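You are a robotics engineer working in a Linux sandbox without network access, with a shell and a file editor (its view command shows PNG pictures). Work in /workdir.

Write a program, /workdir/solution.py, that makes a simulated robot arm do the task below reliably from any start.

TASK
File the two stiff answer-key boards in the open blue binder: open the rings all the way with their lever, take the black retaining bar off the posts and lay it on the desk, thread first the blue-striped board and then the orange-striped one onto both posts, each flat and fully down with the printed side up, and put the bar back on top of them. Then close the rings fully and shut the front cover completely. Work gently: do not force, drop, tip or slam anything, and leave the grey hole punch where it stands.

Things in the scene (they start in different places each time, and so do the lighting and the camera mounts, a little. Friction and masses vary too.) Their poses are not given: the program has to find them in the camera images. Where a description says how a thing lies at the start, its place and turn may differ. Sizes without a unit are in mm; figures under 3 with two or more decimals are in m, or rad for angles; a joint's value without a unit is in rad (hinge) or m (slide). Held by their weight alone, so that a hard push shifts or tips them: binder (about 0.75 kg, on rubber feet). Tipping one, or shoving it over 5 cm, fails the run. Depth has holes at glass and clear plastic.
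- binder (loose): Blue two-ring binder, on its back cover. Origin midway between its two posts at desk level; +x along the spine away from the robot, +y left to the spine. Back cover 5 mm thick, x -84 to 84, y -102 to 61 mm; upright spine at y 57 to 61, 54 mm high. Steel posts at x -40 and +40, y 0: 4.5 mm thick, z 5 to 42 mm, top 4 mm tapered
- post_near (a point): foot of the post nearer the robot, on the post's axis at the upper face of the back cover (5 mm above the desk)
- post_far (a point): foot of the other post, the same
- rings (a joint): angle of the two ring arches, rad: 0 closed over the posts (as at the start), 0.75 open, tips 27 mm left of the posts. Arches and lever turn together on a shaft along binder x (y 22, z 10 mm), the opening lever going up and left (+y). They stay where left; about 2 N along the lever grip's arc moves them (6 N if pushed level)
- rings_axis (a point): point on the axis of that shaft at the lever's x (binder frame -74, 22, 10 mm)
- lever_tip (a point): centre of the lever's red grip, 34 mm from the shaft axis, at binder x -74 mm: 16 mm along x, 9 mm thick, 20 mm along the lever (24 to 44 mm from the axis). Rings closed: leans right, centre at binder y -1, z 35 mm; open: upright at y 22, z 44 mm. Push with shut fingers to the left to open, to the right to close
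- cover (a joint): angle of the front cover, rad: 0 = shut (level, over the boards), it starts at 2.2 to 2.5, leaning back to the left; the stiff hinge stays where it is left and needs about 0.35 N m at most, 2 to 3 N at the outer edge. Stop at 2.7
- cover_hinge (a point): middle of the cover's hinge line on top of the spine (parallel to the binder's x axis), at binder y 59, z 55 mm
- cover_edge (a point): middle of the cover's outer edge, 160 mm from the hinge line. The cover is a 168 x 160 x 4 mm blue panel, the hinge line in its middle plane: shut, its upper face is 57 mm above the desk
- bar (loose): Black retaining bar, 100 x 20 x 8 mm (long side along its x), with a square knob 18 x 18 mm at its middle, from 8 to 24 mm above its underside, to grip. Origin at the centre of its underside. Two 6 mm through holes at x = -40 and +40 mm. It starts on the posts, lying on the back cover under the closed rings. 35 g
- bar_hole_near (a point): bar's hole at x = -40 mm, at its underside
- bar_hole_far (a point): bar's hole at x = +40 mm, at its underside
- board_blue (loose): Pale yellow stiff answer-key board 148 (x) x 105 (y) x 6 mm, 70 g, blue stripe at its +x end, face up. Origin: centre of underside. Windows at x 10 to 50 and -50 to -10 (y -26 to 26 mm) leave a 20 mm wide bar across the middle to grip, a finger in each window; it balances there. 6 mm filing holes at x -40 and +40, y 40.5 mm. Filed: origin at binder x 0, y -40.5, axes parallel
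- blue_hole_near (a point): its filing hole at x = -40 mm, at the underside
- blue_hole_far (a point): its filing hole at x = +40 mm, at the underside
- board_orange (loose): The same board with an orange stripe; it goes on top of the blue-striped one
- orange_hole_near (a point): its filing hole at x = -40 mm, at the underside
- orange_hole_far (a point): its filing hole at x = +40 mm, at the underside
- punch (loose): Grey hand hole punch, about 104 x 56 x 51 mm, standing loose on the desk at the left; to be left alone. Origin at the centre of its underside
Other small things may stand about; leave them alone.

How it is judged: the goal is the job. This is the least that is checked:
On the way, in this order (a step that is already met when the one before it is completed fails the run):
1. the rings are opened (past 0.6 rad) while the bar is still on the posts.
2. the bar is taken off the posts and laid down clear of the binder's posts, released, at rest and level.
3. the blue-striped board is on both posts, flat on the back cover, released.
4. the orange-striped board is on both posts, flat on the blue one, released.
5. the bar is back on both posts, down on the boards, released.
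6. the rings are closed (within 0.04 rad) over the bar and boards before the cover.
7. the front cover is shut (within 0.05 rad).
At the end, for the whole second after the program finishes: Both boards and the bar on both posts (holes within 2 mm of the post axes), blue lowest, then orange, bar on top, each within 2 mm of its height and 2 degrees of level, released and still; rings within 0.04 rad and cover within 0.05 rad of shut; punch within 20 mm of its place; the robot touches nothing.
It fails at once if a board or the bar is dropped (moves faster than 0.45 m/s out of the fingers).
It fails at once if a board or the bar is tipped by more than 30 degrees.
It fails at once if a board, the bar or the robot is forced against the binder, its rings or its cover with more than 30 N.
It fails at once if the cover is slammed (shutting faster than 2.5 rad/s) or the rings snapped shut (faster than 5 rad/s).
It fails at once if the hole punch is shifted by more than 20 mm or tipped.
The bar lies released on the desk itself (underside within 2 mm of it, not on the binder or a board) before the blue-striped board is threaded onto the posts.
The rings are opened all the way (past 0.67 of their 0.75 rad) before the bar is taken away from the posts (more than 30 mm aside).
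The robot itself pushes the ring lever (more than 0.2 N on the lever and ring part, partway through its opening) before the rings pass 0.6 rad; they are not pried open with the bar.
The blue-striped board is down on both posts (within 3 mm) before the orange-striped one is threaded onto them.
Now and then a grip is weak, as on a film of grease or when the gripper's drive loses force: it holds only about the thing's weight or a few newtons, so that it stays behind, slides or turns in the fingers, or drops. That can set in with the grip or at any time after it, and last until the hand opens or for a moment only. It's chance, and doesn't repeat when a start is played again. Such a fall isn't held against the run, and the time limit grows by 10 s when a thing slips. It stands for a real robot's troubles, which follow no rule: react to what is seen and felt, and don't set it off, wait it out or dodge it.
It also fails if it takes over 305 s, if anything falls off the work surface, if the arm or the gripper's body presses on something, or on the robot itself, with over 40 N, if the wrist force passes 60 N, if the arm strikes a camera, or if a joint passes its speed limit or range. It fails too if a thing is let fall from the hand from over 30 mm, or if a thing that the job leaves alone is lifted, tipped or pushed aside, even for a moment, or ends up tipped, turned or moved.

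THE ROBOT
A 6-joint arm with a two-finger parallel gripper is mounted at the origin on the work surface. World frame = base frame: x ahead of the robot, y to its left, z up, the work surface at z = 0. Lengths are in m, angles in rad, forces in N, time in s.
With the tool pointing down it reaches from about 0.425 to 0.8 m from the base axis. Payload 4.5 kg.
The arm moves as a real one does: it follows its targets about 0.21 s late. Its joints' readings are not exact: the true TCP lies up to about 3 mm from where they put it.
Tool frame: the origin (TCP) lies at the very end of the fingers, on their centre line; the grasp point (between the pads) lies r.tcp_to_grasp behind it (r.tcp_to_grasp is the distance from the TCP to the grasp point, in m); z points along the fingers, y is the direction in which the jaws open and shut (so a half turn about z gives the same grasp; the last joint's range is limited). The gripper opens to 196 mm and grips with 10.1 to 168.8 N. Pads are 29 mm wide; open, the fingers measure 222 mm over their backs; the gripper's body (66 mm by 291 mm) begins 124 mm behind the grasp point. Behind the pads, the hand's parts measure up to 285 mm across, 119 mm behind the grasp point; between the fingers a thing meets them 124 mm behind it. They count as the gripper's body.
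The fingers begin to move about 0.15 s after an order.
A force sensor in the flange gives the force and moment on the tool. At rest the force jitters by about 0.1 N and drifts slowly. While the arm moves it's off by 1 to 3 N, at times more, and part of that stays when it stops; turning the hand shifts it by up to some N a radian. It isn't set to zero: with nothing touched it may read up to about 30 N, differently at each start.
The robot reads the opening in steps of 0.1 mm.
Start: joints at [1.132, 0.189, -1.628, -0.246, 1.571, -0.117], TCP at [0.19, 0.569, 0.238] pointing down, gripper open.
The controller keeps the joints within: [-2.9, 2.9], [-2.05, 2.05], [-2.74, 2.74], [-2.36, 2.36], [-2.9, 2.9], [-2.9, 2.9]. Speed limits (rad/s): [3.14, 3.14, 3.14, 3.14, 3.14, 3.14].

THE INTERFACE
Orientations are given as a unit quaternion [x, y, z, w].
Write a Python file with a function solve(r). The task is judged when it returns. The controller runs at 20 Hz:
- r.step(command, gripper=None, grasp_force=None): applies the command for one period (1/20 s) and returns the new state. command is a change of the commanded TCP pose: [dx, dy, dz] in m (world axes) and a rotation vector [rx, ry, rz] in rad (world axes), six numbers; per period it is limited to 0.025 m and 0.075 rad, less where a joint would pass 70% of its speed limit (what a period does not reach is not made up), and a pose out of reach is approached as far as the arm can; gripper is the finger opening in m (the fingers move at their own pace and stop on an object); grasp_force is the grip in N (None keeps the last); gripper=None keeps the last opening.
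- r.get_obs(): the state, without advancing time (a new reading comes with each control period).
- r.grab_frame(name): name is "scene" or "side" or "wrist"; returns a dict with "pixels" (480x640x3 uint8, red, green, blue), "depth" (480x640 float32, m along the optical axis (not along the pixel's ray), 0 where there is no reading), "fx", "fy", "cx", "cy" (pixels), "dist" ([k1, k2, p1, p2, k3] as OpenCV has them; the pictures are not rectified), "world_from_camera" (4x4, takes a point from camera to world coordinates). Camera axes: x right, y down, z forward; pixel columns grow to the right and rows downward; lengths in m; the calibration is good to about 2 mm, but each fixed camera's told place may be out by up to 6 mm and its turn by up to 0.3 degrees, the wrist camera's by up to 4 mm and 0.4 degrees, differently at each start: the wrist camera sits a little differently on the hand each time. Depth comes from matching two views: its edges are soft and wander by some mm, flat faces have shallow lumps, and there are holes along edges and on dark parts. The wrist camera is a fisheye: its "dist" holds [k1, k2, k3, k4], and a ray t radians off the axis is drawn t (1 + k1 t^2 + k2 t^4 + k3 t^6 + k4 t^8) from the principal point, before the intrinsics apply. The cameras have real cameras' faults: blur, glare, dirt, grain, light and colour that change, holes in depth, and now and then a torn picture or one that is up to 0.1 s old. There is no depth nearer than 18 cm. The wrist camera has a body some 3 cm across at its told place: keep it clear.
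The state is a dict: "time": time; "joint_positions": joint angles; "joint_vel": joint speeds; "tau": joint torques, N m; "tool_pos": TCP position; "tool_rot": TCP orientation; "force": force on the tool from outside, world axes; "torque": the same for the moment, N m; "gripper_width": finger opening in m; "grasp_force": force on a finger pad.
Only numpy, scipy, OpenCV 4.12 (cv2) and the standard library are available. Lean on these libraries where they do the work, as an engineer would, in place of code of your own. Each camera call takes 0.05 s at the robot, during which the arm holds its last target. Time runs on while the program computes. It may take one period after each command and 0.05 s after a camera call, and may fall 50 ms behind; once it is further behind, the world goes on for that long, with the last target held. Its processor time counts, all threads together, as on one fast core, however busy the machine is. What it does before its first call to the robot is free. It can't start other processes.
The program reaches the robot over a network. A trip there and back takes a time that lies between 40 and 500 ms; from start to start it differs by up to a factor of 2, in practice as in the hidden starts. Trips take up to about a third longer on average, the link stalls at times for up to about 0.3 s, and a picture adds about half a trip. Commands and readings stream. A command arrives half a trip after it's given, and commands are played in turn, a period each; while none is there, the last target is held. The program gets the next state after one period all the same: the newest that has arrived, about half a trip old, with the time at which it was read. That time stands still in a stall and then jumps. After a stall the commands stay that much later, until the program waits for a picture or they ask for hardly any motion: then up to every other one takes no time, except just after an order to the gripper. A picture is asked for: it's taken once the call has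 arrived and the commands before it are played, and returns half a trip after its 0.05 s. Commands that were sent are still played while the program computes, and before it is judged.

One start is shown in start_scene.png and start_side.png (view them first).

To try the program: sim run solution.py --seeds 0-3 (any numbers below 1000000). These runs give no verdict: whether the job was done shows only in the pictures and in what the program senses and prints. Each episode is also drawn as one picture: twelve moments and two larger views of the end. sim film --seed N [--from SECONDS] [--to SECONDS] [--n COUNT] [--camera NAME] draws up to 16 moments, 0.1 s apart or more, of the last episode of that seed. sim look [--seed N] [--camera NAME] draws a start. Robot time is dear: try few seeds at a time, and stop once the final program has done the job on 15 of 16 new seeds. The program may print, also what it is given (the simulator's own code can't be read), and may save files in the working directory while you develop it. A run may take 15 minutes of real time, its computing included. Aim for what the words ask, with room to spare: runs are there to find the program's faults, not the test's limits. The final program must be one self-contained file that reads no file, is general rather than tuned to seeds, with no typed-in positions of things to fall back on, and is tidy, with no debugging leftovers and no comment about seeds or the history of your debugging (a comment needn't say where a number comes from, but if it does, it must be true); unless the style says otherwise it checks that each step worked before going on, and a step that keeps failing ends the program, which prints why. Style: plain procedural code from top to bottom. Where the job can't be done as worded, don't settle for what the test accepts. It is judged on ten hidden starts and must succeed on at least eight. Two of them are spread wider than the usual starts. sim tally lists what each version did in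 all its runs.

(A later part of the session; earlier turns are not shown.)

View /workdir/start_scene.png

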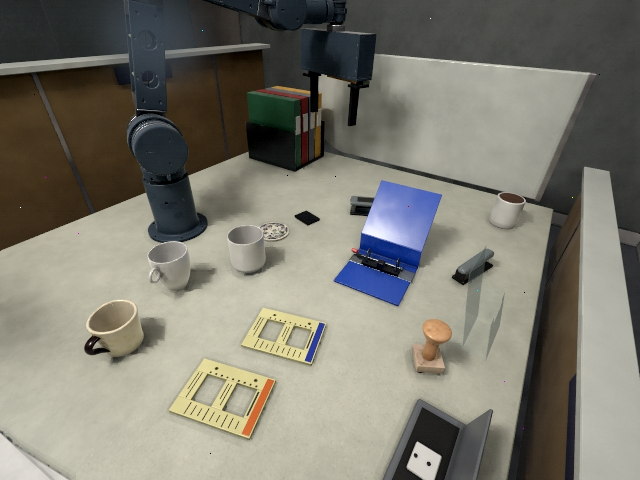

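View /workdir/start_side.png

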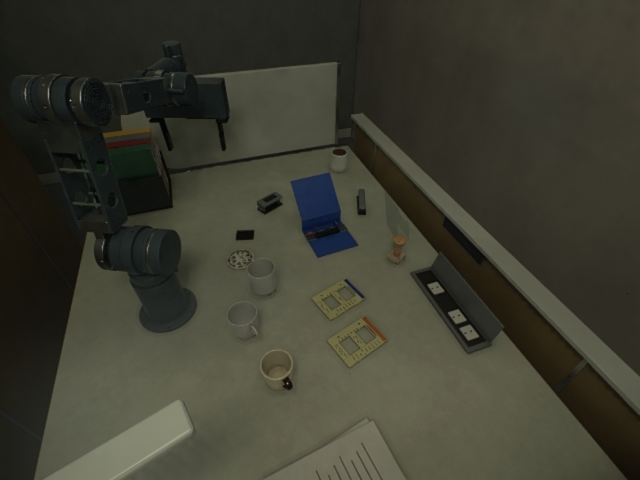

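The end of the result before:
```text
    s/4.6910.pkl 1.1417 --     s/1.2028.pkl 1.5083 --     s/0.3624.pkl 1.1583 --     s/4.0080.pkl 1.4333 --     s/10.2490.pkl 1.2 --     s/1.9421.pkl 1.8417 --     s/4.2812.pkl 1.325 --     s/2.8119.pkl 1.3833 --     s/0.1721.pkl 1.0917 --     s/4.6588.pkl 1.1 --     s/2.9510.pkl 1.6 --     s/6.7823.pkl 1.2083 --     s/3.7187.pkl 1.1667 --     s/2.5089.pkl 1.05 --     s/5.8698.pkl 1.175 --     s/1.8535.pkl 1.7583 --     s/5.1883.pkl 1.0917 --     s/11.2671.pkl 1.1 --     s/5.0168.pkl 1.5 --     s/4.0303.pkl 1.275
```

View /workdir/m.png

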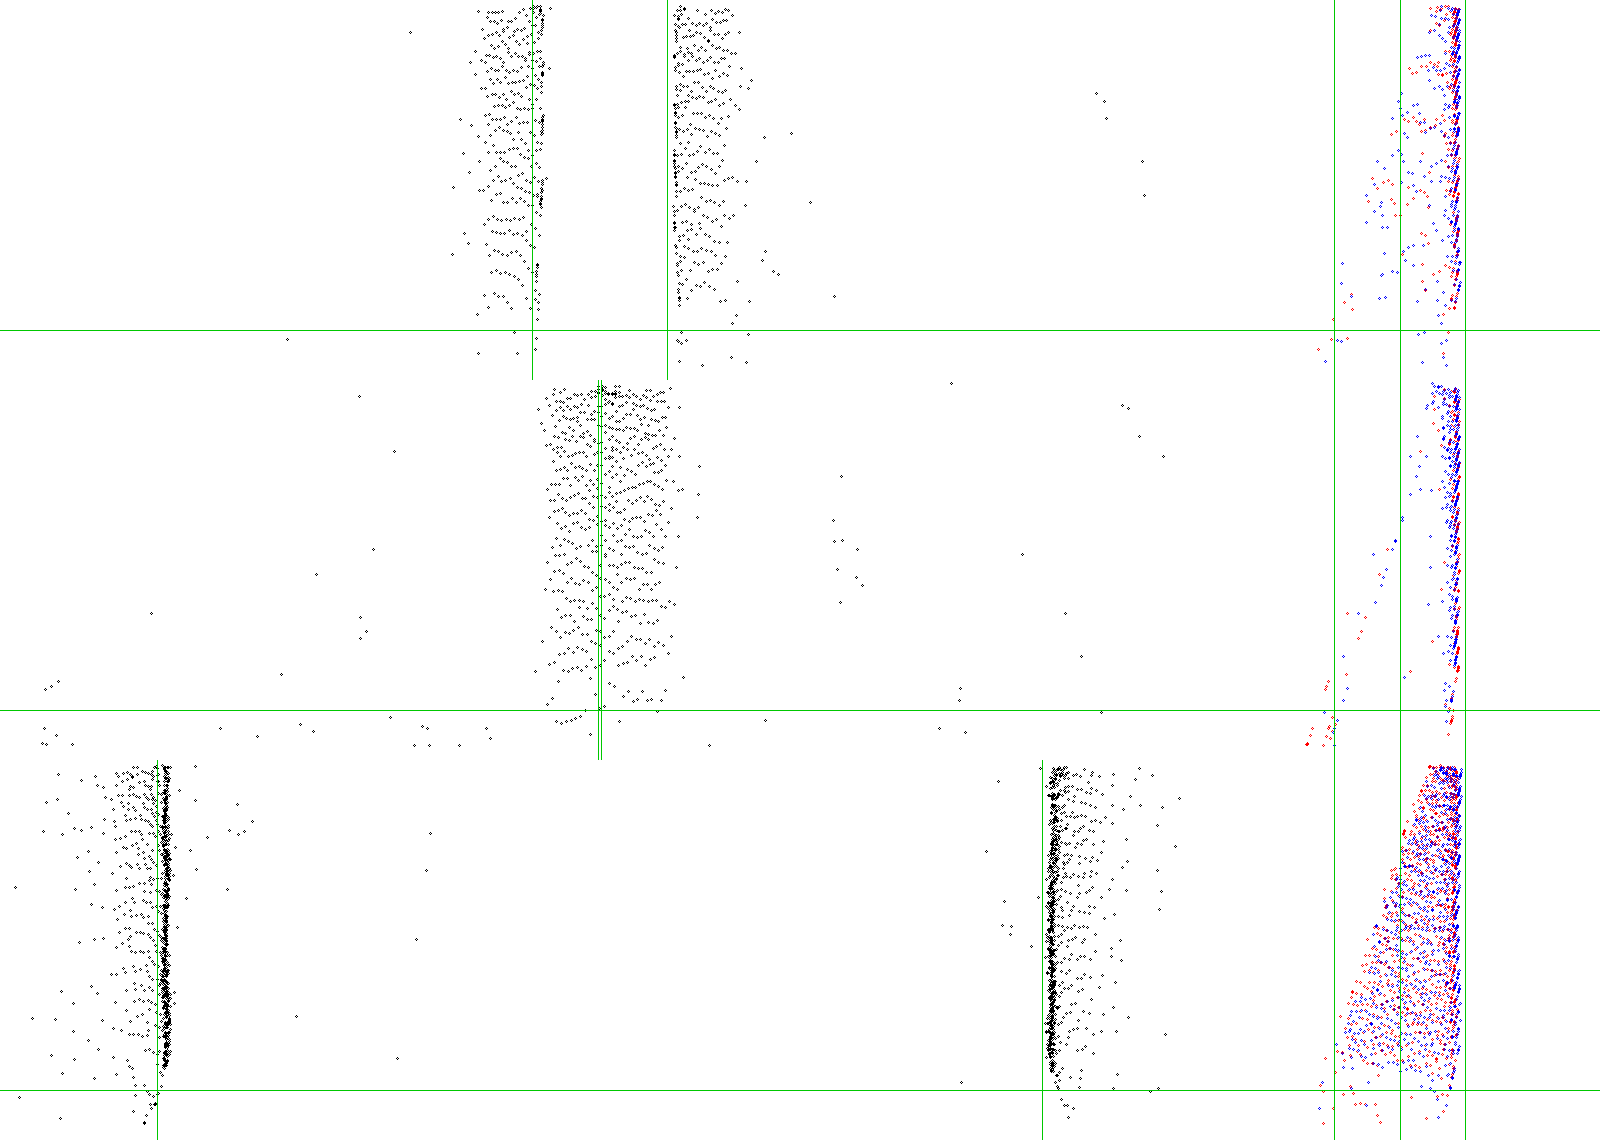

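```bash
cd /workdir; cat > solution.py <<'E'
"""File two boards in a ring binder.

The scene camera gives rough places and the stripe colours. Everything fine comes from the wrist
camera's depth, by fitting the known outlines to its depth steps. Poses are 4x4 matrices; lengths in m.
"""
from types import SimpleNamespace

import cv2
import numpy as np
from scipy import ndimage
from scipy.optimize import least_squares
from scipy.spatial.transform import Rotation

# Robot
RATE = 20
DOWN = np.array([[0, 1, 0, 0], [1, 0, 0, 0], [0, 0, -1, 0], [0, 0, 0, 1.]])  # jaws along x, camera at +y
PAD_HALF = 0.0145
FINGER_POINT = np.array([0, 0, -0.035])  # middle of the stretch of finger that the wrist camera sees
REACH = (0.45, 0.77)
GRIP_FORCE = 15.0
FINE_LEAD, COARSE_LEAD = 0.0013, 0.005  # how far the target may run ahead of the arm near contact
TRIES = 4

# Binder, in its own frame
BASE_TOP, POST_TOP = 0.005, 0.042
LEVER_X, SHAFT, RINGS_OPEN = -0.074, np.array([0.022, 0.010]), 0.75
LEVER_END, LEVER_HALF = 0.044, 0.0045
HINGE, COVER_LENGTH, COVER_HALF = np.array([0.059, 0.055]), 0.160, 0.002
CARRY_HEIGHT = POST_TOP + 0.008

bot = SimpleNamespace()


class Failure(Exception):
    """The job cannot go on."""


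# ---------------------------------------------------------------- geometry

def pose(x=0.0, y=0.0, z=0.0, turn=(0, 0, 0)):
    T = np.eye(4)
    T[:3, :3] = Rotation.from_rotvec(turn).as_matrix()
    T[:3, 3] = x, y, z
    return T


def apply(T, points):
    return points @ T[:3, :3].T + T[:3, 3]


def inside(T, points):
    """World points in the frame T."""
    return (points - T[:3, 3]) @ T[:3, :3]


def yaw(T):
    return np.arctan2(T[1, 0], T[0, 0])


def tilt(T):
    return np.arccos(min(1.0, abs(T[2, 2])))


def upright(T, z):
    """The level frame at T's place and heading, at height z."""
    return pose(T[0, 3], T[1, 3], z, (0, 0, yaw(T)))


def turn_between(A, B):
    return Rotation.from_matrix(B[:3, :3] @ A[:3, :3].T).as_rotvec()


def hand(frame, x, y, z, turn=(0, 0, 0)):
    """Tool pose that points down at a point of a frame."""
    return frame @ pose(x, y, z, turn) @ DOWN


def robust_fit(A, b, scale):
    start = np.linalg.lstsq(A, b, rcond=None)[0]
    return least_squares(lambda p: A @ p - b, start, jac=lambda p: A.copy(), loss="cauchy", f_scale=scale,
                         x_scale="jac", gtol=None, ftol=1e-4).x


def outline(*rectangles):
    """Rows (x, y, z, outward x, outward y, wall height) along rectangles (x0, x1, y0, y1, z, wall, side).

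    side is 1 for an outer edge and -1 for a window.
    """
    rows = []
    for x0, x1, y0, y1, z, wall, side in rectangles:
        for x in np.arange(x0 + 0.004, x1 - 0.0035, 0.001):
            rows += [(x, y0, z, 0, -side, wall), (x, y1, z, 0, side, wall)]
        for y in np.arange(y0 + 0.004, y1 - 0.0035, 0.001):
            rows += [(x0, y, z, -side, 0, wall), (x1, y, z, side, 0, wall)]
    return np.array(rows)


BOARD_FACE = [(-0.074, 0.074, -0.0525, 0.0525, 0.006, 0.006, 1), (-0.05, -0.01, -0.026, 0.026, 0.006, 0.006, -1),
              (0.01, 0.05, -0.026, 0.026, 0.006, 0.006, -1)]
BAR_FACE = [(-0.05, 0.05, -0.01, 0.01, 0.008, 0.008, 1)]
KNOB_FACE = [(-0.009, 0.009, -0.009, 0.009, 0.024, 0.016, 1)]
BASE_EDGES = outline((-0.084, 0.084, -0.102, 0.057, BASE_TOP, BASE_TOP, 1))
BASE_EDGES = BASE_EDGES[BASE_EDGES[:, 1] < 0.045]
BAR_EDGES = outline(*BAR_FACE)
BAR_EDGES = np.vstack([BAR_EDGES[abs(BAR_EDGES[:, 0]) > 0.014], outline(*KNOB_FACE)])

# tip: height of the fingertips over the underside in a grip; holes: y of the filing holes;
# seen: how many outline points must fit for the thing to count as seen
BOARD = dict(face=BOARD_FACE, edges=outline(*BOARD_FACE), thick=0.006, width=0.020, opening=0.036, tip=0.0008,
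             holes=0.0405, seen=150)
BAR = dict(face=BAR_FACE, edges=BAR_EDGES, thick=0.008, width=0.018, opening=0.030, tip=0.011, holes=0.0, seen=35)


# ---------------------------------------------------------------- motion

def report(text):
    print(f"{bot.obs['time']:6.1f} s  {text}")


def tool():
    return pose(*bot.obs["tool_pos"], Rotation.from_quat(bot.obs["tool_rot"]).as_rotvec())


def step(target, **gripper):
    change = np.r_[target[:3, 3] - bot.target[:3, 3], turn_between(bot.target, target)]
    bot.obs = bot.r.step(change, **gripper)
    bot.target = target.copy()
    bot.forces = bot.forces[-3:] + [bot.obs["force"]]


def wait(seconds):
    for _ in range(round(seconds * RATE)):
        step(bot.target)


def force():
    return np.mean(bot.forces, axis=0)


def lost():
    """True once the jaws have shut past the thing they were holding."""
    if bot.held is not None and bot.lost_at is None and bot.obs["gripper_width"] < bot.held.width - 0.003:
        bot.lost_at = tool()
    return bot.lost_at is not None


def settle():
    """Wait until the readings show the arm at its target."""
    for _ in range(2 * RATE):
        step(bot.target)
        lost()
        gap = np.linalg.norm(bot.obs["tool_pos"] - bot.target[:3, 3])
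        if gap < 0.0006 and np.abs(bot.obs["joint_vel"]).max() < 0.006:
            return
    if gap > 0.004:
        raise Failure(f"the arm stays {gap * 1e3:.0f} mm short of {np.round(bot.target[:3, 3], 3)}")


def move(goal, speed=0.16):
    """Straight move through free space, eased at both ends."""
    start = bot.target
    shift, turn = goal[:3, 3] - start[:3, 3], turn_between(start, goal)
    distance = np.linalg.norm(shift)
    seconds = max(1.5 * distance / speed, 2 * np.linalg.norm(turn), np.sqrt(6 * distance / 0.6), 0.2)
    for t in np.linspace(0, 1, int(seconds * RATE) + 2)[1:]:
        s = t * t * (3 - 2 * t)
        target = pose(turn=s * turn) @ start
        target[:3, 3] = start[:3, 3] + s * shift
        step(target)
        lost()


def rise(z, speed=0.16):
    if z > bot.target[2, 3]:
        move(pose(z=z - bot.target[2, 3]) @ bot.target, speed)


def travel(goal, height):
    """Up to a safe height, across, and down to the goal."""
    rise(height)
    across = goal.copy()
    across[2, 3] = max(height, goal[2, 3])
    move(across)
    if across[2, 3] > goal[2, 3]:
        move(goal)


def feel(path, lead, limit, zero=None):
    """Follow tool poses of one orientation, never more than `lead` ahead of the arm, which bounds the force.

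    True at the path's end. False, with the load taken off, if the force changes by `limit` or the load is lost.
    """
    if zero is None:
        settle()
        wait(0.15)
        zero = force()
    points = np.array([T[:3, 3] for T in [bot.target] + path])
    along = np.r_[0, np.cumsum(np.linalg.norm(np.diff(points, axis=0), axis=1))]
    done, idle = 0.0, 0
    while idle < 2 * RATE:
        gap = np.linalg.norm(bot.obs["tool_pos"] - bot.target[:3, 3])
        if done >= along[-1] and gap < 0.0005:
            return True
        advance = np.clip(min(lead - gap, along[-1] - done), 0, lead / 8)
        idle = idle + 1 if advance < 1e-5 else 0
        done += advance
        target = bot.target.copy()
        target[:3, 3] = [np.interp(done, along, p) for p in points.T]
        step(target)
        push = min(np.linalg.norm(f - zero) for f in bot.forces[-2:])
        bot.peak = max(bot.peak, push)  #DBG
        if push > limit or lost():
            break
    target = bot.target.copy()
    target[:3, 3] = bot.obs["tool_pos"]
    step(target)
    return False


def jaws(opening):
    """Set the opening and wait until the fingers have got there or stopped on something."""
    step(bot.target, gripper=opening, grasp_force=GRIP_FORCE)
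    first = bot.obs["gripper_width"]
    readings = {}
    for _ in range(4 * RATE):
        step(bot.target)
        width = readings[bot.obs["time"]] = bot.obs["gripper_width"]
        recent = list(readings.values())[-5:]
        stopped = len(recent) == 5 and np.ptp(recent) < 0.0002 and abs(width - first) > 0.002
        if stopped or abs(width - opening) < 0.001:
            break
    return width


# ---------------------------------------------------------------- pictures

def camera_matrix(frame):
    return np.array([[frame["fx"], 0, frame["cx"]], [0, frame["fy"], frame["cy"]], [0, 0, 1]])


def pixel_rays(frame, undistort):
    rows, columns = frame["depth"].shape
    pixels = np.mgrid[:columns, :rows].T.reshape(-1, 1, 2).astype(float)
    xy = undistort(pixels, camera_matrix(frame), np.asarray(frame["dist"], float)).reshape(rows, columns, 2)
    return np.dstack([xy, np.ones((rows, columns))])


def mean_depth(frames):
    """Depth averaged over frames of a still scene, speckles removed; NaN where there is none."""
    total, count = 0.0, 0
    for frame in frames:
        depth = frame["depth"]
        median = cv2.medianBlur(depth, 3)
        depth = np.where((depth == 0) | (abs(depth - median) > 0.012), median, depth)
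        total, count = total + depth, count + (depth > 0)
    return np.where(count > 0, total / np.maximum(count, 1), np.nan)


def level(points, pivot):
    """The turn about `pivot` that makes the desk among the points level, and the desk's height then."""
    points = points[::7]
    points = points[abs(points[:, 2]) < 0.02]
    if len(points) < 500:
        raise Failure("the camera does not see the desk")
    A = np.c_[points[:, :2] - pivot[:2], np.ones(len(points))]
    plane = np.array([0, 0, np.median(points[:, 2])])
    for band in (0.008, 0.004, 0.003, 0.002, 0.002, 0.002):
        near = abs(A @ plane - points[:, 2]) < band
        plane = np.linalg.lstsq(A[near], points[near, 2], rcond=None)[0]
    return pose(*pivot, (-plane[1], plane[0], 0)) @ pose(*-pivot), plane[2]


def wrist_view(count=2):
    """Wrist depth, with the camera's pose corrected so that the desk is level and the fingers are in place."""
    wait(0.45)
    frames = [bot.r.grab_frame("wrist") for _ in range(count)]
    wait(0.05)
    return make_view(frames)


def make_view(frames):
    frame, depth = frames[-1], mean_depth(frames)
    at = frame["world_from_camera"] @ np.linalg.inv(bot.told_mount)
    camera = at @ bot.mount
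    seen = np.isfinite(depth) & (depth < 0.6)
    points = apply(camera, bot.rays[seen] * depth[seen, None])
    correction, desk = level(points, apply(at, FINGER_POINT))
    points = apply(correction, points)
    x, y, z = inside(at, points).T
    fingers = (abs(x) < 0.02) & (abs(y) < bot.obs["gripper_width"] / 2 + 0.017) & (z < -0.007)
    view = SimpleNamespace(frame=frame, depth=depth, tool=at, camera=correction @ camera, desk=desk,
                           points=points[~fingers])
    bot.log.append(view)  #DBG
    return view


def calibrate_wrist(frames):
    """Correct the wrist camera's mount sideways and in heading from the faces of the open fingers."""
    bot.rays = pixel_rays(frames[0], cv2.fisheye.undistortPoints)
    bot.told_mount = np.linalg.inv(tool()) @ frames[-1]["world_from_camera"]
    bot.mount = bot.told_mount
    half = bot.obs["gripper_width"] / 2
    points = (bot.rays * mean_depth(frames)[..., None]).reshape(-1, 3)
    for band in (0.009, 0.003):
        x, y, z = apply(bot.mount, points).T
        finger = (abs(z - FINGER_POINT[2]) < 0.027) & (abs(x) < PAD_HALF + band)
        inner = [y[finger & (x < PAD_HALF - band - 0.002) & (abs(s * y - half) < band)] for s in (-1, 1)]
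        if min(map(len, inner)) < 20:
            raise Failure("the wrist camera does not see the fingers")
        dy = np.mean([np.median(v) for v in inner])
        front = [np.median(x[finger & (x > PAD_HALF - band) & (abs(s * (y - dy) - half - 0.006) < 0.003)])
                 for s in (-1, 1)]
        twist = (front[1] - front[0]) / (2 * half + 0.012)
        bot.mount = pose(PAD_HALF - np.mean(front), -dy, 0, (0, 0, twist)) @ bot.mount


def calibrate_height(spot):
    """Touch the desk to learn how far along the tool the wrist camera is off its told place."""
    view = wrist_view()
    move(hand(spot, 0, 0, view.desk + 0.007))
    if feel([hand(spot, 0, 0, view.desk - 0.008)], FINE_LEAD * 0.8, 2.5):
        raise Failure("the fingers did not find the desk")
    error = view.desk - bot.target[2, 3]
    bot.mount = pose(z=error) @ bot.mount
    report(f"camera height error {error*1e3:.2f}")  #DBG


# ---------------------------------------------------------------- finding things

def edge_offsets(view, T, edges, reach):
    """For each outline point: how far outside it the depth step lies, and how far below it the face does."""
    s = np.linspace(-reach, reach, 21)
    normals = np.c_[edges[:, 3:5], np.zeros(len(edges))]
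    samples = inside(view.camera, apply(T, edges[:, None, :3] + s[:, None] * normals[:, None]))
    pixels = cv2.fisheye.projectPoints(samples.reshape(-1, 1, 3), np.zeros(3), np.zeros(3), camera_matrix(view.frame),
                                       np.asarray(view.frame["dist"], float))[0].reshape(-1, 2)
    depth = ndimage.map_coordinates(view.depth, pixels.T[::-1], order=1, cval=np.nan).reshape(len(edges), -1)
    eye = inside(T, view.camera[:3, 3]) - edges[:, :3]
    drop = (depth / samples[..., 2] - 1) * eye[:, 2:]
    inner, outer, wall = drop[:, :4].mean(1), drop[:, -4:].mean(1), edges[:, 5]
    height = np.maximum(outer - inner, 1e-4)
    offset = ((outer[:, None] - drop[:, 4:-4]).mean(1) / height - 0.5) * 1.3 * reach
    # A wall that faces the camera turns the step into a ramp that reaches outwards.
    ramp = wall * np.maximum((eye * normals).sum(1), 0) / (eye[:, 2] + wall)
    offset -= ramp * (1 - 0.5 * np.minimum(wall / height, 1))
    good = np.isfinite(offset) & (height > 0.55 * wall) & (abs(inner) < 0.6 * reach) & (abs(offset) < 0.6 * reach)
    return offset, inner, good


def fit_outline(view, T, edges, reaches=(0.008, 0.006, 0.005, 0.005), flat=False):
    """Refine a pose on the depth steps along an outline. Returns it and the number of points that fit."""
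    for reach in reaches:
        offset, inner, good = edge_offsets(view, T, edges, reach)
        if good.sum() < 15:
            return T, 0
        x, y, z, nx, ny, _ = edges[good].T
        one = np.ones(len(x))
        # The last unknown is how much the camera fattens edges; the added rows keep unseen unknowns near zero.
        A = np.vstack([np.c_[nx, ny, x * ny - y * nx, one], np.diag([0.1, 0.1, 0.005, 1])])
        dx, dy, spin, fat = robust_fit(A, np.r_[offset[good], np.zeros(4)], 0.0007)
        dz = roll = pitch = 0.0
        if not flat:
            x, y = x - 0.85 * reach * nx, y - 0.85 * reach * ny
            A = np.vstack([np.c_[one, y, -x], np.diag([0.1, 0.005, 0.005])])
            dz, roll, pitch = robust_fit(A, np.r_[-inner[good], np.zeros(3)], 0.0007)
        top = edges[0, 2]
        T = T @ pose(dx, dy, dz + top, (roll, pitch, spin)) @ pose(z=-top)
    bot.fat = fat  #DBG
    return T, int(np.sum(good & (abs(offset - fat) < 0.0012) & (abs(inner) < 0.0015)))


def fit_thing(view, thing, guesses):
    """The pose from the first guess that fits well, else the best fit, else None."""
    best, most = None, thing.seen
    for guess in guesses:
        T, support = fit_outline(view, guess, thing.edges)
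        if support > most:
            best, most = T, support
        if most > 1.5 * thing.seen:
            break
    if best is not None and tilt(best) < 0.03:
        middle = pose(0, thing.holes, thing.thick)
        best = upright(best @ middle, (best @ middle)[2, 3]) @ np.linalg.inv(middle)
    report(f"  {thing.name} support {most} fat {bot.fat*1e3:.2f} tilt {tilt(T):.3f}")  #DBG
    return best


def raster(xy, values, half, cell):
    """Mean of the values in each cell of a square grid about the origin, and where there were any."""
    n = 2 * round(half / cell) + 1
    index = np.round(xy / cell).astype(int) + n // 2
    keep = ((index >= 0) & (index < n)).all(1)
    index = index[keep] @ [1, n]
    total, count = (cv2.GaussianBlur(np.bincount(index, w, n * n).reshape(n, n).astype(np.float32), (3, 3), 0)
                    for w in (values[keep], None))
    return total / np.maximum(count, 1e-3), count > 0


def match_face(points, plane, thing, half, cell, count=1):
    """The best places for a thing's top face in a plane, as (score, pose), headings within a quarter turn."""
    local = inside(plane, points)
    z = local[:, 2]
    image, _ = raster(local[:, :2], np.where(z > 0.005, 0, np.clip(1 + z / 0.003, -1, 1)), half, cell)
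    n = round(0.1 / cell)
    y, x = np.mgrid[-n:n + 1, -n:n + 1] * cell
    face = sum(side * ((x > x0) & (x < x1) & (y > y0) & (y < y1)) for x0, x1, y0, y1, _, _, side in thing["face"]) > 0
    around = ndimage.binary_dilation(face, iterations=round(0.012 / cell)) & ~face
    template = (face / face.sum() - around / around.sum()).astype(np.float32) / 2
    angles = np.radians(np.arange(-90, 90, 4))
    scores = np.array([cv2.filter2D(image, -1, cv2.warpAffine(
        template, cv2.getRotationMatrix2D((n, n), -np.degrees(a), 1), template.shape),
        borderType=cv2.BORDER_CONSTANT) for a in angles])
    found = []
    for _ in range(count):
        k, row, column = np.unravel_index(scores.argmax(), scores.shape)
        x, y = (np.array([column, row]) - len(image) // 2) * cell
        found.append((scores[k, row, column], plane @ pose(x, y, -thing["thick"], (0, 0, angles[k]))))
        scores[:, max(row - n, 0):row + n, max(column - n, 0):column + n] = -1
    return found


def search(view, thing, job):
    """Guesses, best first, for a thing that has fallen near its last known place and may lie aslant."""
    near = upright(thing.pose, view.desk)
    points = view.points[np.linalg.norm(view.points[:, :2] - near[:2, 3], axis=1) < 0.2]
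    for other in job.things:
        if other is not thing:
            x, y, z = inside(other.pose, points).T
            points = points[(abs(x) > other.face[0][1]) | (abs(y) > other.face[0][3]) | (abs(z - other.thick) > 0.002)]
    rest = points[(abs(points[:, 2] - view.desk - 0.04) < 0.036)
                  & (inside(job.binder, points)[:, 1] < 0.05)][::3]
    random = np.random.default_rng(0)
    found = []
    while len(found) < 6 and len(rest) > 100:
        a, b, c = rest[random.integers(len(rest), size=(3, 400))]
        normals = np.cross(b - a, c - a)
        normals /= np.linalg.norm(normals, axis=1, keepdims=True) + 1e-12
        on = (abs(rest @ normals.T - (a * normals).sum(1)) < 0.0012) & (abs(normals[:, 2]) > 0.8)
        on = on[:, on.sum(0).argmax()]
        if on.sum() < 50:
            break
        centre = rest[on].mean(0)
        normal = np.linalg.svd(rest[on] - centre, full_matrices=False)[2][2]
        normal *= np.sign(normal[2])
        plane = pose(*centre, Rotation.align_vectors(normal, [0, 0, 1])[0].as_rotvec()) @ pose(turn=(0, 0, yaw(near)))
        found += match_face(points, plane, vars(thing), 0.2, 0.002)
        rest = rest[abs((rest - centre) @ normal) > 0.002]
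    return [T for score, T in sorted(found, key=lambda f: -f[0]) if score > 0.35]


def survey(frames):
    """Rough poses of the binder and boards, and a height map, from the scene camera."""
    frame, depth = frames[-1], mean_depth(frames)
    cloud = apply(frame["world_from_camera"], pixel_rays(frame, cv2.undistortPoints) * depth[..., None])
    x, y, z = np.moveaxis(cloud, -1, 0)
    usable = (np.hypot(x, y) > 0.25) & (np.hypot(x, y) < 0.95) & (x > 0.1) & (z > -0.03) & (z < 0.23)
    correction, desk = level(cloud[usable], np.array([np.mean(REACH), 0, 0]))
    cloud = apply(pose(z=-desk) @ correction, cloud)
    colour = np.mean([f["pixels"] for f in frames], axis=0) + 8
    colour /= np.median(colour[usable & (abs(cloud[..., 2]) < 0.002)], axis=0)
    red, green, blue = np.moveaxis(np.log(colour), -1, 0)
    points = cloud[usable]

    # The binder, from the plane of its raised cover.
    labels, _ = ndimage.label(ndimage.binary_opening(usable & (blue - red > 0.3) & (cloud[..., 2] > 0.065)))
    sizes = np.bincount(labels.ravel(), minlength=2)[1:]
    if sizes.max() < 300:
        raise Failure("the binder's cover is not in sight")
    cover = cloud[labels == sizes.argmax() + 1]
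    for band in (0.006, 0.004, 0.004):
        centre = np.median(cover, axis=0)
        normal = np.linalg.svd(cover - cover.mean(0), full_matrices=False)[2][2]
        normal *= np.sign(normal[2])
        cover = points[(abs((points - cover.mean(0)) @ normal) < band) & (points[:, 2] > 0.065)
                       & (np.linalg.norm(points - centre, axis=1) < 0.14)]
    binder = pose(*cover.mean(0)[:2], 0, (0, 0, np.arctan2(normal[0], -normal[1])))
    slope = np.hypot(*normal[:2])
    hinge_y = ((HINGE[1] - cover[:, 2].mean()) * normal[2] + COVER_HALF) / slope
    binder = binder @ pose(np.percentile(inside(binder, cover)[:, 0], [3, 97]).mean(), hinge_y - HINGE[0])

    # The boards, from their shape; the stripe tells which is which and which way round.
    boards = []
    for score, T in match_face(points, pose(np.mean(REACH), 0, BOARD["thick"]), BOARD, 0.6, 0.003, 2):
        if score < 0.4:
            raise Failure("the two boards are not both in sight")
        x, y, z = np.moveaxis(inside(T, cloud), -1, 0)
        ends = [(abs(s * x - 0.066) < 0.006) & (abs(y) < 0.04) & (abs(z) < 0.015) for s in (1, -1)]
        green_less_red, green_less_blue = ([np.percentile((green - c)[end], 35) for end in ends] for c in (red, blue))
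        blueness, redness = -np.diff(green_less_blue[::-1])[0], -np.diff(green_less_red[::-1])[0]
        boards.append(SimpleNamespace(pose=T, blueness=blueness, redness=redness))
        print("   board", score, blueness, redness)  #DBG
    boards.sort(key=lambda b: abs(b.redness) - abs(b.blueness))
    blue_pose, orange_pose = (b.pose @ pose(turn=(0, 0, np.pi * (stripe < 0)))
                              for b, stripe in zip(boards, (boards[0].blueness, boards[1].redness)))
    return binder, blue_pose, orange_pose, points


def distance_to_segment(xy, a, b):
    t = np.clip((xy - a) @ (b - a) / max((b - a) @ (b - a), 1e-9), 0, 1)
    return np.linalg.norm(xy - a - t[..., None] * (b - a), axis=-1)


def parking_spot(points, binder, boards):
    """A bare patch of desk for the bar: near the binder, and off the boards' way if there is room."""
    cell, half = 0.005, 0.5
    frame = upright(binder, 0)
    local = inside(frame, points)
    height, known = raster(local[:, :2], local[:, 2], half, cell)
    blocked = ~known | (abs(height) > 0.003)
    room = ndimage.distance_transform_edt(~ndimage.binary_dilation(blocked, np.ones((1, 21)))) * cell
    headroom = ndimage.distance_transform_edt(height < 0.04) * cell
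    xy = np.mgrid[:len(height), :len(height)].T * cell - half
    radius = np.linalg.norm(xy @ frame[:2, :2].T + frame[:2, 3], axis=-1)
    front = np.array([0, -0.1])
    off_way = np.min([distance_to_segment(xy, front, inside(frame, b[:3, 3])[:2]) for b in boards], axis=0)
    cost = (np.linalg.norm(xy - front, axis=-1) + 2 * np.maximum(0.13 - off_way, 0)
            + 6 * np.maximum(0.05 - room, 0) + 3 * np.maximum(0.12 - headroom, 0))
    cost[(room < 0.03) | (radius < REACH[0]) | (radius > REACH[1]) | (xy[..., 1] > -0.04)] = np.inf
    if not np.isfinite(cost.min()):
        raise Failure("there is no bare patch of desk for the bar")
    return frame @ pose(*xy[np.unravel_index(cost.argmin(), cost.shape)])


def safe_height(job, goal):
    """Height at which a carried thing clears the posts and whatever stands on the way to the goal."""
    x, y, _ = inside(job.binder, job.points).T
    on_way = distance_to_segment(job.points[:, :2], bot.target[:2, 3], goal[:2, 3]) < 0.095
    heights = np.sort(job.points[on_way & ((abs(x) > 0.11) | (y < -0.11)), 2])
    clutter = heights[-10] + 0.015 if len(heights) > 10 else 0
    return job.binder[2, 3] + max(CARRY_HEIGHT, clutter)


def rings_angle(view, binder):
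    local = inside(binder, view.points)
    yz = local[abs(local[:, 0] - LEVER_X) < 0.005, 1:] - SHAFT
    y, z = yz[(abs(np.linalg.norm(yz, axis=1) - 0.036) < 0.011) & (yz[:, 1] > 0.015) & (yz[:, 0] < 0.015)].T
    if len(y) < 20:
        raise Failure("the ring lever is not in sight")
    lean = np.arange(-0.1, 0.85, 0.004)[:, None]
    outside = np.maximum(abs(z * np.cos(lean) - y * np.sin(lean) - 0.034) - 0.010,
                         abs(y * np.cos(lean) + z * np.sin(lean)) - LEVER_HALF)
    return RINGS_OPEN - lean[np.minimum(abs(outside), 0.002).mean(1).argmin(), 0]


def cover_angle(view, binder):
    local = inside(binder, view.points)
    y, z = (local[abs(local[:, 0]) < 0.07, 1:] - HINGE).T
    radius = np.hypot(y, z)
    on = (radius > 0.03) & (radius < 0.15) & (z > -0.002) & ((y > 0.02) | (radius > 0.08))
    if on.sum() < 200:
        raise Failure("the cover is not in sight")
    angles = np.arctan2(z[on], -y[on])
    face = COVER_HALF if np.median(angles) > np.pi / 2 else -COVER_HALF
    return np.median(angles + face / radius[on])


def look_at_binder(job):
    """Measure the binder's pose afresh from in front of it; the hand is turned so no edge runs along a pixel row."""
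    goal = hand(job.binder, 0, -0.115, CARRY_HEIGHT, (0, 0, -0.08))
    travel(goal, safe_height(job, goal))
    for _ in range(TRIES):
        view = wrist_view(3)
        T, support = fit_outline(view, upright(job.binder, view.desk), BASE_EDGES,
                                 (0.018, 0.012, 0.007, 0.005, 0.005), flat=True)
        if support > 150:
            report(f"  binder moved {np.round(inside(job.binder, T[:3,3])*1e3,2)} {yaw(T)-yaw(job.binder):.4f} support {support} fat {bot.fat*1e3:.2f}")  #DBG
            job.binder = T
            view.binder = T  #DBG
            return view
    raise Failure("the binder's outline cannot be made out")


def locate(job, thing, view=None):
    """Update a loose thing's pose: from the given view if it is where expected, else from a look of its own."""
    found = fit_thing(view, thing, [thing.pose]) if view else None
    for back, height in ((0.04, 0.0), (0.08, 0.04), (0.12, 0.08)):
        if found is not None:
            break
        goal = hand(upright(thing.pose, 0), 0, -back, 0)
        goal[2, 3] = max(safe_height(job, goal), thing.pose[2, 3] + thing.tip + 0.03) + height
        travel(goal, min(goal[2, 3], safe_height(job, goal)))
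        view = wrist_view()
        if height == 0:
            found = fit_thing(view, thing, [fit_outline(view, thing.pose, thing.edges, (0.014, 0.01))[0]])
        else:
            found = fit_thing(view, thing, search(view, thing, job))
    if found is None:
        raise Failure(f"the {thing.name} cannot be found")
    thing.pose, thing.desk = found, view.desk


def see_in_hand(thing):
    """Update the held thing's pose in the tool frame. False if it is not in the fingers."""
    view = wrist_view(3)
    if lost():
        return False
    found = fit_thing(view, thing, (view.tool @ pose(turn=(0, swing, 0)) @ thing.hold
                                    for swing in (0, 0.15, -0.15, 0.3, -0.3, 0.45, -0.45)))
    if found is not None:
        thing.hold = np.linalg.inv(view.tool) @ found
        report(f"  hold {np.round(thing.hold[:3,3]*1e3,2)} {np.round(turn_between(DOWN, thing.hold),4)} w {bot.obs['gripper_width']*1e3:.1f} gf {bot.obs['grasp_force']:.1f}")  #DBG
    return found is not None


# ---------------------------------------------------------------- handling

def seat(job, thing, z=None):
    """The thing's pose on the posts: filed, or with its underside at z."""
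    return job.binder @ pose(0, -thing.holes, thing.filed_z if z is None else z)


def is_filed(job, thing):
    holes = np.array([[-0.04, thing.holes, 0], [0.04, thing.holes, 0]])
    error = inside(seat(job, thing), apply(thing.pose, holes)) - holes
    report(f"  filed error {np.round(error*1e3,2).tolist()}")  #DBG
    return np.hypot(*error.T[:2]).max() < 0.002 and abs(error[:, 2]).max() < 0.0015 and tilt(thing.pose) < 0.03


def is_on_desk(thing):
    return abs(thing.pose[2, 3] - thing.desk) < 0.0015 and tilt(thing.pose) < 0.03


def is_square_in_hand(thing):
    return tilt(thing.hold) < 0.06 and abs(thing.hold[2, 3] - thing.tip) < 0.002 and abs(thing.hold[0, 3]) < 0.006


def holding_at(thing, T):
    """Tool pose that puts the held thing at T."""
    return T @ np.linalg.inv(thing.hold)


def pick(job, thing):
    """Grip the thing where it lies and lift it above the posts. False if it did not come along."""
    step(bot.target, gripper=thing.opening)
    above = hand(thing.pose, 0, 0, max(0.02, thing.tip + 0.017))
    travel(above, max(safe_height(job, above), above[2, 3]))
    jaws(thing.opening)
    move(hand(thing.pose, 0, 0, thing.tip + 0.007), 0.06)
    if not feel([hand(thing.pose, 0, 0, thing.tip)], 1.5 * FINE_LEAD, 4):
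        report(f"the fingers met something on the way down to the {thing.name}")
        return False
    settle()
    zero = force()
    width = jaws(0)
    report(f"  gripped {width*1e3:.1f} force {np.round(force()-zero,1)}")  #DBG
    if abs(width - thing.width) > 0.002:
        report(f"the jaws shut to {width * 1e3:.1f} mm on the {thing.name}")
        return False
    bot.held, thing.hold = thing, np.linalg.inv(hand(np.eye(4), 0, 0, thing.tip))
    top = pose(z=max(job.binder[2, 3] + CARRY_HEIGHT - thing.pose[2, 3], 0.02)) @ bot.target
    if np.linalg.norm(inside(job.binder, thing.pose[:3, 3])) < 0.12:
        bot.peak = 0  #DBG
        if not feel([top], 1.5 * COARSE_LEAD, 12, zero) and not lost():
            report(f"the {thing.name} catches on the way up")
        report(f"  lift peak {bot.peak:.1f}")  #DBG
    else:
        move(top, 0.08)
    return see_in_hand(thing)


def carry(job, thing, goal):
    """Carry the thing, level, to above the goal. False if it is no longer in the fingers."""
    height = safe_height(job, goal)
    here = bot.target @ thing.hold
    for T in (upright(here, height), upright(goal, height)):
        if not lost():
            move(holding_at(thing, T), 0.12)
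    return not lost()


def lay_down(job, thing, spot):
    """Set the held thing on the desk at a spot."""
    if not carry(job, thing, spot):
        return
    view = wrist_view(1)
    move(holding_at(thing, upright(spot, view.desk + 0.02)), 0.08)
    if not see_in_hand(thing):
        return
    fingertips = holding_at(thing, upright(spot, 0))
    margin = max(0.0, PAD_HALF * np.sin(tilt(fingertips)) - fingertips[2, 3])
    move(holding_at(thing, upright(spot, view.desk + margin + 0.004)), 0.05)
    feel([holding_at(thing, upright(spot, view.desk - 0.001))], FINE_LEAD, 2.5)


def thread(job, thing):
    """Lower the held thing onto the posts. False if it has to be set down and gripped anew."""
    if not carry(job, thing, seat(job, thing)):
        return False
    move(holding_at(thing, seat(job, thing, CARRY_HEIGHT)), 0.08)
    for dx, dy in ((0, 0), (0, 0.0015), (0, -0.0015), (0.0015, 0), (-0.0015, 0)):
        if not see_in_hand(thing) or not is_square_in_hand(thing):
            return False

        def at(z):
            return holding_at(thing, seat(job, thing, z) @ pose(dx, dy))

        move(at(POST_TOP + 0.002), 0.04)
        settle()
        wait(0.15)
        zero, before = force(), thing.hold
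        bot.peak = 0  #DBG
        entered = feel([at(POST_TOP - 0.006)], FINE_LEAD, 5, zero)
        report(f"  entered {entered} peak {bot.peak:.1f} force {np.round(force()-zero,1)}")  #DBG
        if entered and see_in_hand(thing) and np.linalg.norm(turn_between(before, thing.hold)) < 0.07:
            thing.hold = before
            if feel([at(thing.filed_z + 0.006)], COARSE_LEAD, 10, zero):
                report(f"  slid peak {bot.peak:.1f} force {np.round(force()-zero,1)}")  #DBG
                feel([at(thing.filed_z - 0.001)], FINE_LEAD, 2.5, force())
                report(f"  down at {(inside(job.binder, (bot.target @ thing.hold)[:3,3])[2]-thing.filed_z)*1e3:.2f}")  #DBG
                return True
        if lost():
            return False
        report(f"the {thing.name} does not go onto the posts")
        move(at(CARRY_HEIGHT), 0.03)
    return False


def let_go(job, thing):
    """Open the jaws, lift the hand clear, and note where the thing should now be."""
    settle()
    if bot.held is not None:
        thing.pose = (bot.lost_at if lost() else bot.target) @ thing.hold
        if lost():
            report(f"the {thing.name} slipped out of the fingers")
            thing.pose = upright(thing.pose, job.binder[2, 3])
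            rise(bot.target[2, 3] + 0.015, 0.05)
    bot.held = bot.lost_at = None
    jaws(thing.opening)
    rise(job.binder[2, 3] + CARRY_HEIGHT + thing.tip, 0.1)


def park_bar(job, bar):
    for _ in range(TRIES):
        if pick(job, bar):
            lay_down(job, bar, bar.home)
        let_go(job, bar)
        locate(job, bar)
        if is_on_desk(bar) and np.linalg.norm(bar.pose[:2, 3] - bar.home[:2, 3]) < 0.02:
            return report("the bar lies on the desk")
    raise Failure("the bar could not be laid on the desk")


def file_thing(job, thing):
    locate(job, thing)
    for _ in range(TRIES):
        if is_on_desk(thing):
            thing.home = thing.pose
        picked = pick(job, thing)
        if picked and not (is_square_in_hand(thing) and thread(job, thing)) and not lost():
            report(f"setting the {thing.name} down to grip it anew")
            lay_down(job, thing, thing.home)
        let_go(job, thing)
        locate(job, thing, look_at_binder(job))
        if is_filed(job, thing):
            return report(f"the {thing.name} is filed")
    raise Failure(f"the {thing.name} could not be filed")


# ---------------------------------------------------------------- lever and cover

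def lever_point(angle, along, left):
    """(y, z) in the binder's frame of a point fixed to the lever."""
    lean = RINGS_OPEN - angle
    return SHAFT + along * np.array([-np.sin(lean), np.cos(lean)]) + left * np.array([np.cos(lean), np.sin(lean)])


def open_rings(job, view):
    """Push the lever's outer corner with the side of the shut fingers, which rise with it."""
    def pushing(angle, gap=0.0):
        y, z = lever_point(angle, LEVER_END, -LEVER_HALF)
        return hand(job.binder, LEVER_X, y - PAD_HALF - gap, z - 0.012 + 0.006 * angle)

    angle = rings_angle(view, job.binder)
    for attempt in range(TRIES):
        jaws(0)
        start = pushing(angle, 0.005)
        travel(start, start[2, 3] + 0.02)
        settle()
        zero = force()
        bot.peak = 0  #DBG
        if feel([pushing(a) for a in np.linspace(angle, max(angle, 0.66), 12)], COARSE_LEAD, 12, zero):
            report(f"  open peak {bot.peak:.1f} force {np.round(force()-zero,1)}")  #DBG
            feel([pushing(RINGS_OPEN + 0.02 * attempt)], FINE_LEAD, 8, zero)
        report(f"  open peak {bot.peak:.1f} force {np.round(force()-zero,1)}")  #DBG
        move(bot.target @ pose(x=-0.006), 0.04)
        view = look_at_binder(job)
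        angle = rings_angle(view, job.binder)
        report(f"rings at {angle:.2f} rad")
        if angle > RINGS_OPEN - 0.04:
            return view
    raise Failure("the rings do not open fully")


def close_rings(job, view):
    """Push the lever over with the fingers leaning right, so that they fit between it and the spine."""
    lean, along = 0.6, 0.037

    def pushing(angle, gap=0.0):
        overhang = (LEVER_END - along) * np.tan(max(lean - (RINGS_OPEN - angle), 0))
        y, z = lever_point(angle, along, LEVER_HALF + overhang + gap)
        return hand(job.binder, LEVER_X, y, z, (lean, 0, 0)) @ pose(x=PAD_HALF)

    for attempt in range(TRIES):
        angle = rings_angle(view, job.binder)
        jaws(0)
        start = pushing(angle, 0.003)
        travel(pose(z=0.008) @ start, job.binder[2, 3] + 0.085)
        settle()
        zero = force()
        bot.peak = 0  #DBG
        if feel([start] + [pushing(a) for a in np.linspace(angle, min(angle, 0.1), 12)], COARSE_LEAD, 12, zero):
            report(f"  close peak {bot.peak:.1f} force {np.round(force()-zero,1)}")  #DBG
            feel([pushing(0), pushing(-0.04 - 0.02 * attempt)], FINE_LEAD, 6, zero)
        report(f"  close peak {bot.peak:.1f} force {np.round(force()-zero,1)} short {np.linalg.norm(bot.target[:3,3]-pushing(-.1)[:3,3])/along-.1:.3f}")  #DBG
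        rise(job.binder[2, 3] + 0.085, 0.08)
        view = look_at_binder(job)
        angle = rings_angle(view, job.binder)
        report(f"rings at {angle:.2f} rad")
        if angle < 0.025:
            return view
    raise Failure("the rings do not close fully")


def shut_cover(job, view):
    """Push the cover's edge up and over with the side of the fingers, then press it down with their tips."""
    def pushing(angle, x, gap=0.0):
        out, off = np.array([-np.cos(angle), np.sin(angle)]), np.array([np.sin(angle), np.cos(angle)])
        overlap = 0.018 + 0.012 * max(angle - np.pi / 2, 0)
        if angle > np.pi / 2:
            y, z = HINGE + COVER_LENGTH * out + COVER_HALF * off + [gap, -overlap]
        else:
            y, z = HINGE + (COVER_LENGTH - overlap) * out + (COVER_HALF + gap) * off
        return hand(job.binder, x, y + PAD_HALF, z)

    angle = cover_angle(view, job.binder)
    clear = job.binder[2, 3] + HINGE[1] + COVER_LENGTH + 0.015
    for _ in range(TRIES):
        report(f"  cover {angle:.3f}")  #DBG
        x = next((x for x in np.arange(0, -0.06, -0.01) if np.hypot(*pushing(angle, x, 0.012)[:2, 3]) < REACH[1]), -0.06)
        jaws(0)
        start = pushing(angle, x, 0.012)
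        travel(start, min(clear, start[2, 3] + 0.06))
        settle()
        zero = force()
        bot.peak = 0  #DBG
        if feel([pushing(a, x) for a in np.linspace(angle, min(angle, 0.04), 60)], 5 * COARSE_LEAD, 12, zero):
            report(f"  cover peak {bot.peak:.1f} force {np.round(force()-zero,1)}")  #DBG
            feel([pushing(-0.005, x)], FINE_LEAD, 3, force())
        report(f"  cover peak {bot.peak:.1f} force {np.round(force()-zero,1)}")  #DBG
        move(pose(z=0.05) @ bot.target, 0.1)
        angle = cover_angle(wrist_view(), job.binder)
        report(f"cover at {angle:.3f} rad")
        if angle < 0.025:
            return
    raise Failure("the cover does not shut")


# ---------------------------------------------------------------- the job

def do_job(r):
    calibrate_wrist([r.grab_frame("wrist") for _ in range(3)])
    binder, blue_pose, orange_pose, points = survey([r.grab_frame("scene") for _ in range(2)])
    spot = parking_spot(points, binder, (blue_pose, orange_pose))
    blue = SimpleNamespace(name="blue board", pose=blue_pose, home=blue_pose, filed_z=BASE_TOP, **BOARD)
    orange = SimpleNamespace(name="orange board", pose=orange_pose, home=orange_pose, filed_z=BASE_TOP + 0.006, **BOARD)
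    bar = SimpleNamespace(name="bar", pose=binder @ pose(z=BASE_TOP), home=spot, filed_z=BASE_TOP + 0.012, **BAR)
    job = SimpleNamespace(binder=binder, points=points, things=(blue, orange, bar))
    report(f"  binder {np.round(binder[:2,3],3)} {yaw(binder):.2f} blue {np.round(blue_pose[:2,3],3)} {yaw(blue_pose):.2f} orange {np.round(orange_pose[:2,3],3)} {yaw(orange_pose):.2f} spot {np.round(spot[:2,3],3)}")  #DBG

    step(bot.target, gripper=0)
    travel(hand(spot, 0, 0, 0.04), 0.25)
    calibrate_height(spot)

    view = open_rings(job, look_at_binder(job))
    bar.pose = seat(job, bar, BASE_TOP)
    locate(job, bar, view)
    park_bar(job, bar)
    look_at_binder(job)
    for thing in job.things:
        file_thing(job, thing)
    view = close_rings(job, look_at_binder(job))
    shut_cover(job, view)
    settle()
    report("done")


def solve(r):
    bot.r, bot.obs, bot.forces, bot.held, bot.lost_at = r, r.get_obs(), [], None, None
    bot.log, bot.peak, bot.fat = [], 0, 0  #DBG
    bot.target = tool()
    try:
        do_job(r)
    except Failure as failure:
        report(f"giving up: {failure}")
E
cat > a4.py <<'E'
import pickle,glob,time,numpy as np,cv2,os
import solution as S
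np.set_printoptions(precision=3,suppress=True,linewidth=220)
ims=[]
for n in sorted(glob.glob('s/*.pkl'),key=os.path.getmtime):
    o,F=pickle.load(open(n,'rb'));S.bot.obs=o;t=time.time()
    S.calibrate_wrist([F['w0'],F['w1']]);D=S.bot.mount@np.linalg.inv(S.bot.told_mount)
    t1=time.time()
    try:
        b,bl,og,p=S.survey([F['scene']]);sp=S.parking_spot(p,b,(bl,og))
    except S.Failure as e: print(n,e);continue
    print(n,D[:2,3]*1e3,'%.4f'%S.yaw(D),*[np.r_[T[:2,3],S.yaw(T)] for T in (b,bl,og,sp)],'%.1f %.1f'%(t1-t,time.time()-t1))
    f=F['scene'];im=f['pixels'][...,::-1].copy()
    for T,E,c in ((b,S.BASE_EDGES,(0,255,0)),(bl,S.BOARD['edges'],(255,0,0)),(og,S.BOARD['edges'],(0,0,255)),(sp,S.BAR_EDGES,(255,0,255))):
        C=S.inside(f['world_from_camera'],S.apply(T,E[E[:,0]<.07 if E is S.BOARD['edges'] else E[:,0]<1,:3]));uv=(C@S.camera_matrix(f).T);uv=np.round(uv[:,:2]/uv[:,2:]).astype(int)
        im[uv[:,1].clip(0,479),uv[:,0]]=c
    ims.append(im[160:480,150:500])
cv2.imwrite('m.png',np.vstack([np.hstack(ims[i:i+5]) for i in range(0,len(ims)-4,5)]))
E
python3 a4.py
```

View /workdir/m.png

```text
   board 0.6433788 0.9641526598101828 -0.1380655633774755
   board 0.6231604 0.09027970300661607 0.2761889208821957
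s/4.6910.pkl [ 1.897 -2.032] 0.0041 [ 0.59   0.141 -0.124] [ 0.496 -0.294 -0.244] [ 0.514 -0.114 -0.035] [ 0.645 -0.018 -0.124] 0.2 2.8
   board 0.6347114 1.2431408512192814 0.17589066646366422
   board 0.62025094 -0.3657411236810497 0.5498270132730921
s/0.3624.pkl [ 2.574 -1.864] -0.0025 [ 0.551  0.145 -0.094] [ 0.442 -0.33  -0.105] [ 0.526 -0.072  0.175] [ 0.621 -0.173 -0.094] 0.1 3.1
   board 0.6262703 1.1837700970084164 0.08169572480551643
   board 0.62263465 -0.30679695480478736 0.5979296748671736
s/4.0080.pkl [-0.461 -0.928] 0.0019 [0.541 0.15  0.028] [ 0.505 -0.321  0.105] [ 0.589 -0.141  0.035] [ 0.471 -0.002  0.028] 0.1 3.1
   board 0.64851236 -0.15676459853681363 0.5225772279393142
   board 0.60844433 0.9221280229159503 -0.1502908912217361
s/1.2028.pkl [1.165 1.5  ] 0.0040 [0.573 0.139 0.114] [ 0.559 -0.096  0.105] [ 0.535 -0.291 -0.105] [ 0.686 -0.185  0.114] 0.1 3.3
   board 0.6314252 -0.11671298979948017 0.47506922258322704
   board 0.5915468 1.3227232656582308 -0.09639184567506585
s/10.2490.pkl [-1.178 -1.213] 0.0056 [ 0.583  0.19  -0.101] [ 0.631 -0.108 -0.105] [ 0.454 -0.288 -0.035] [ 0.458  0.047 -0.101] 0.1 2.9
Traceback (most recent call last):
  File "/workdir/a4.py", line 7, in <module>
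    S.calibrate_wrist([F['w0'],F['w1']]);D=S.bot.mount@np.linalg.inv(S.bot.told_mount)
    ~~~~~~~~~~~~~~~~~^^^^^^^^^^^^^^^^^^^
  File "/workdir/solution.py", line 309, in calibrate_wrist
    raise Failure("the wrist camera does not see the fingers")
solution.Failure: the wrist camera does not see the fingers
```

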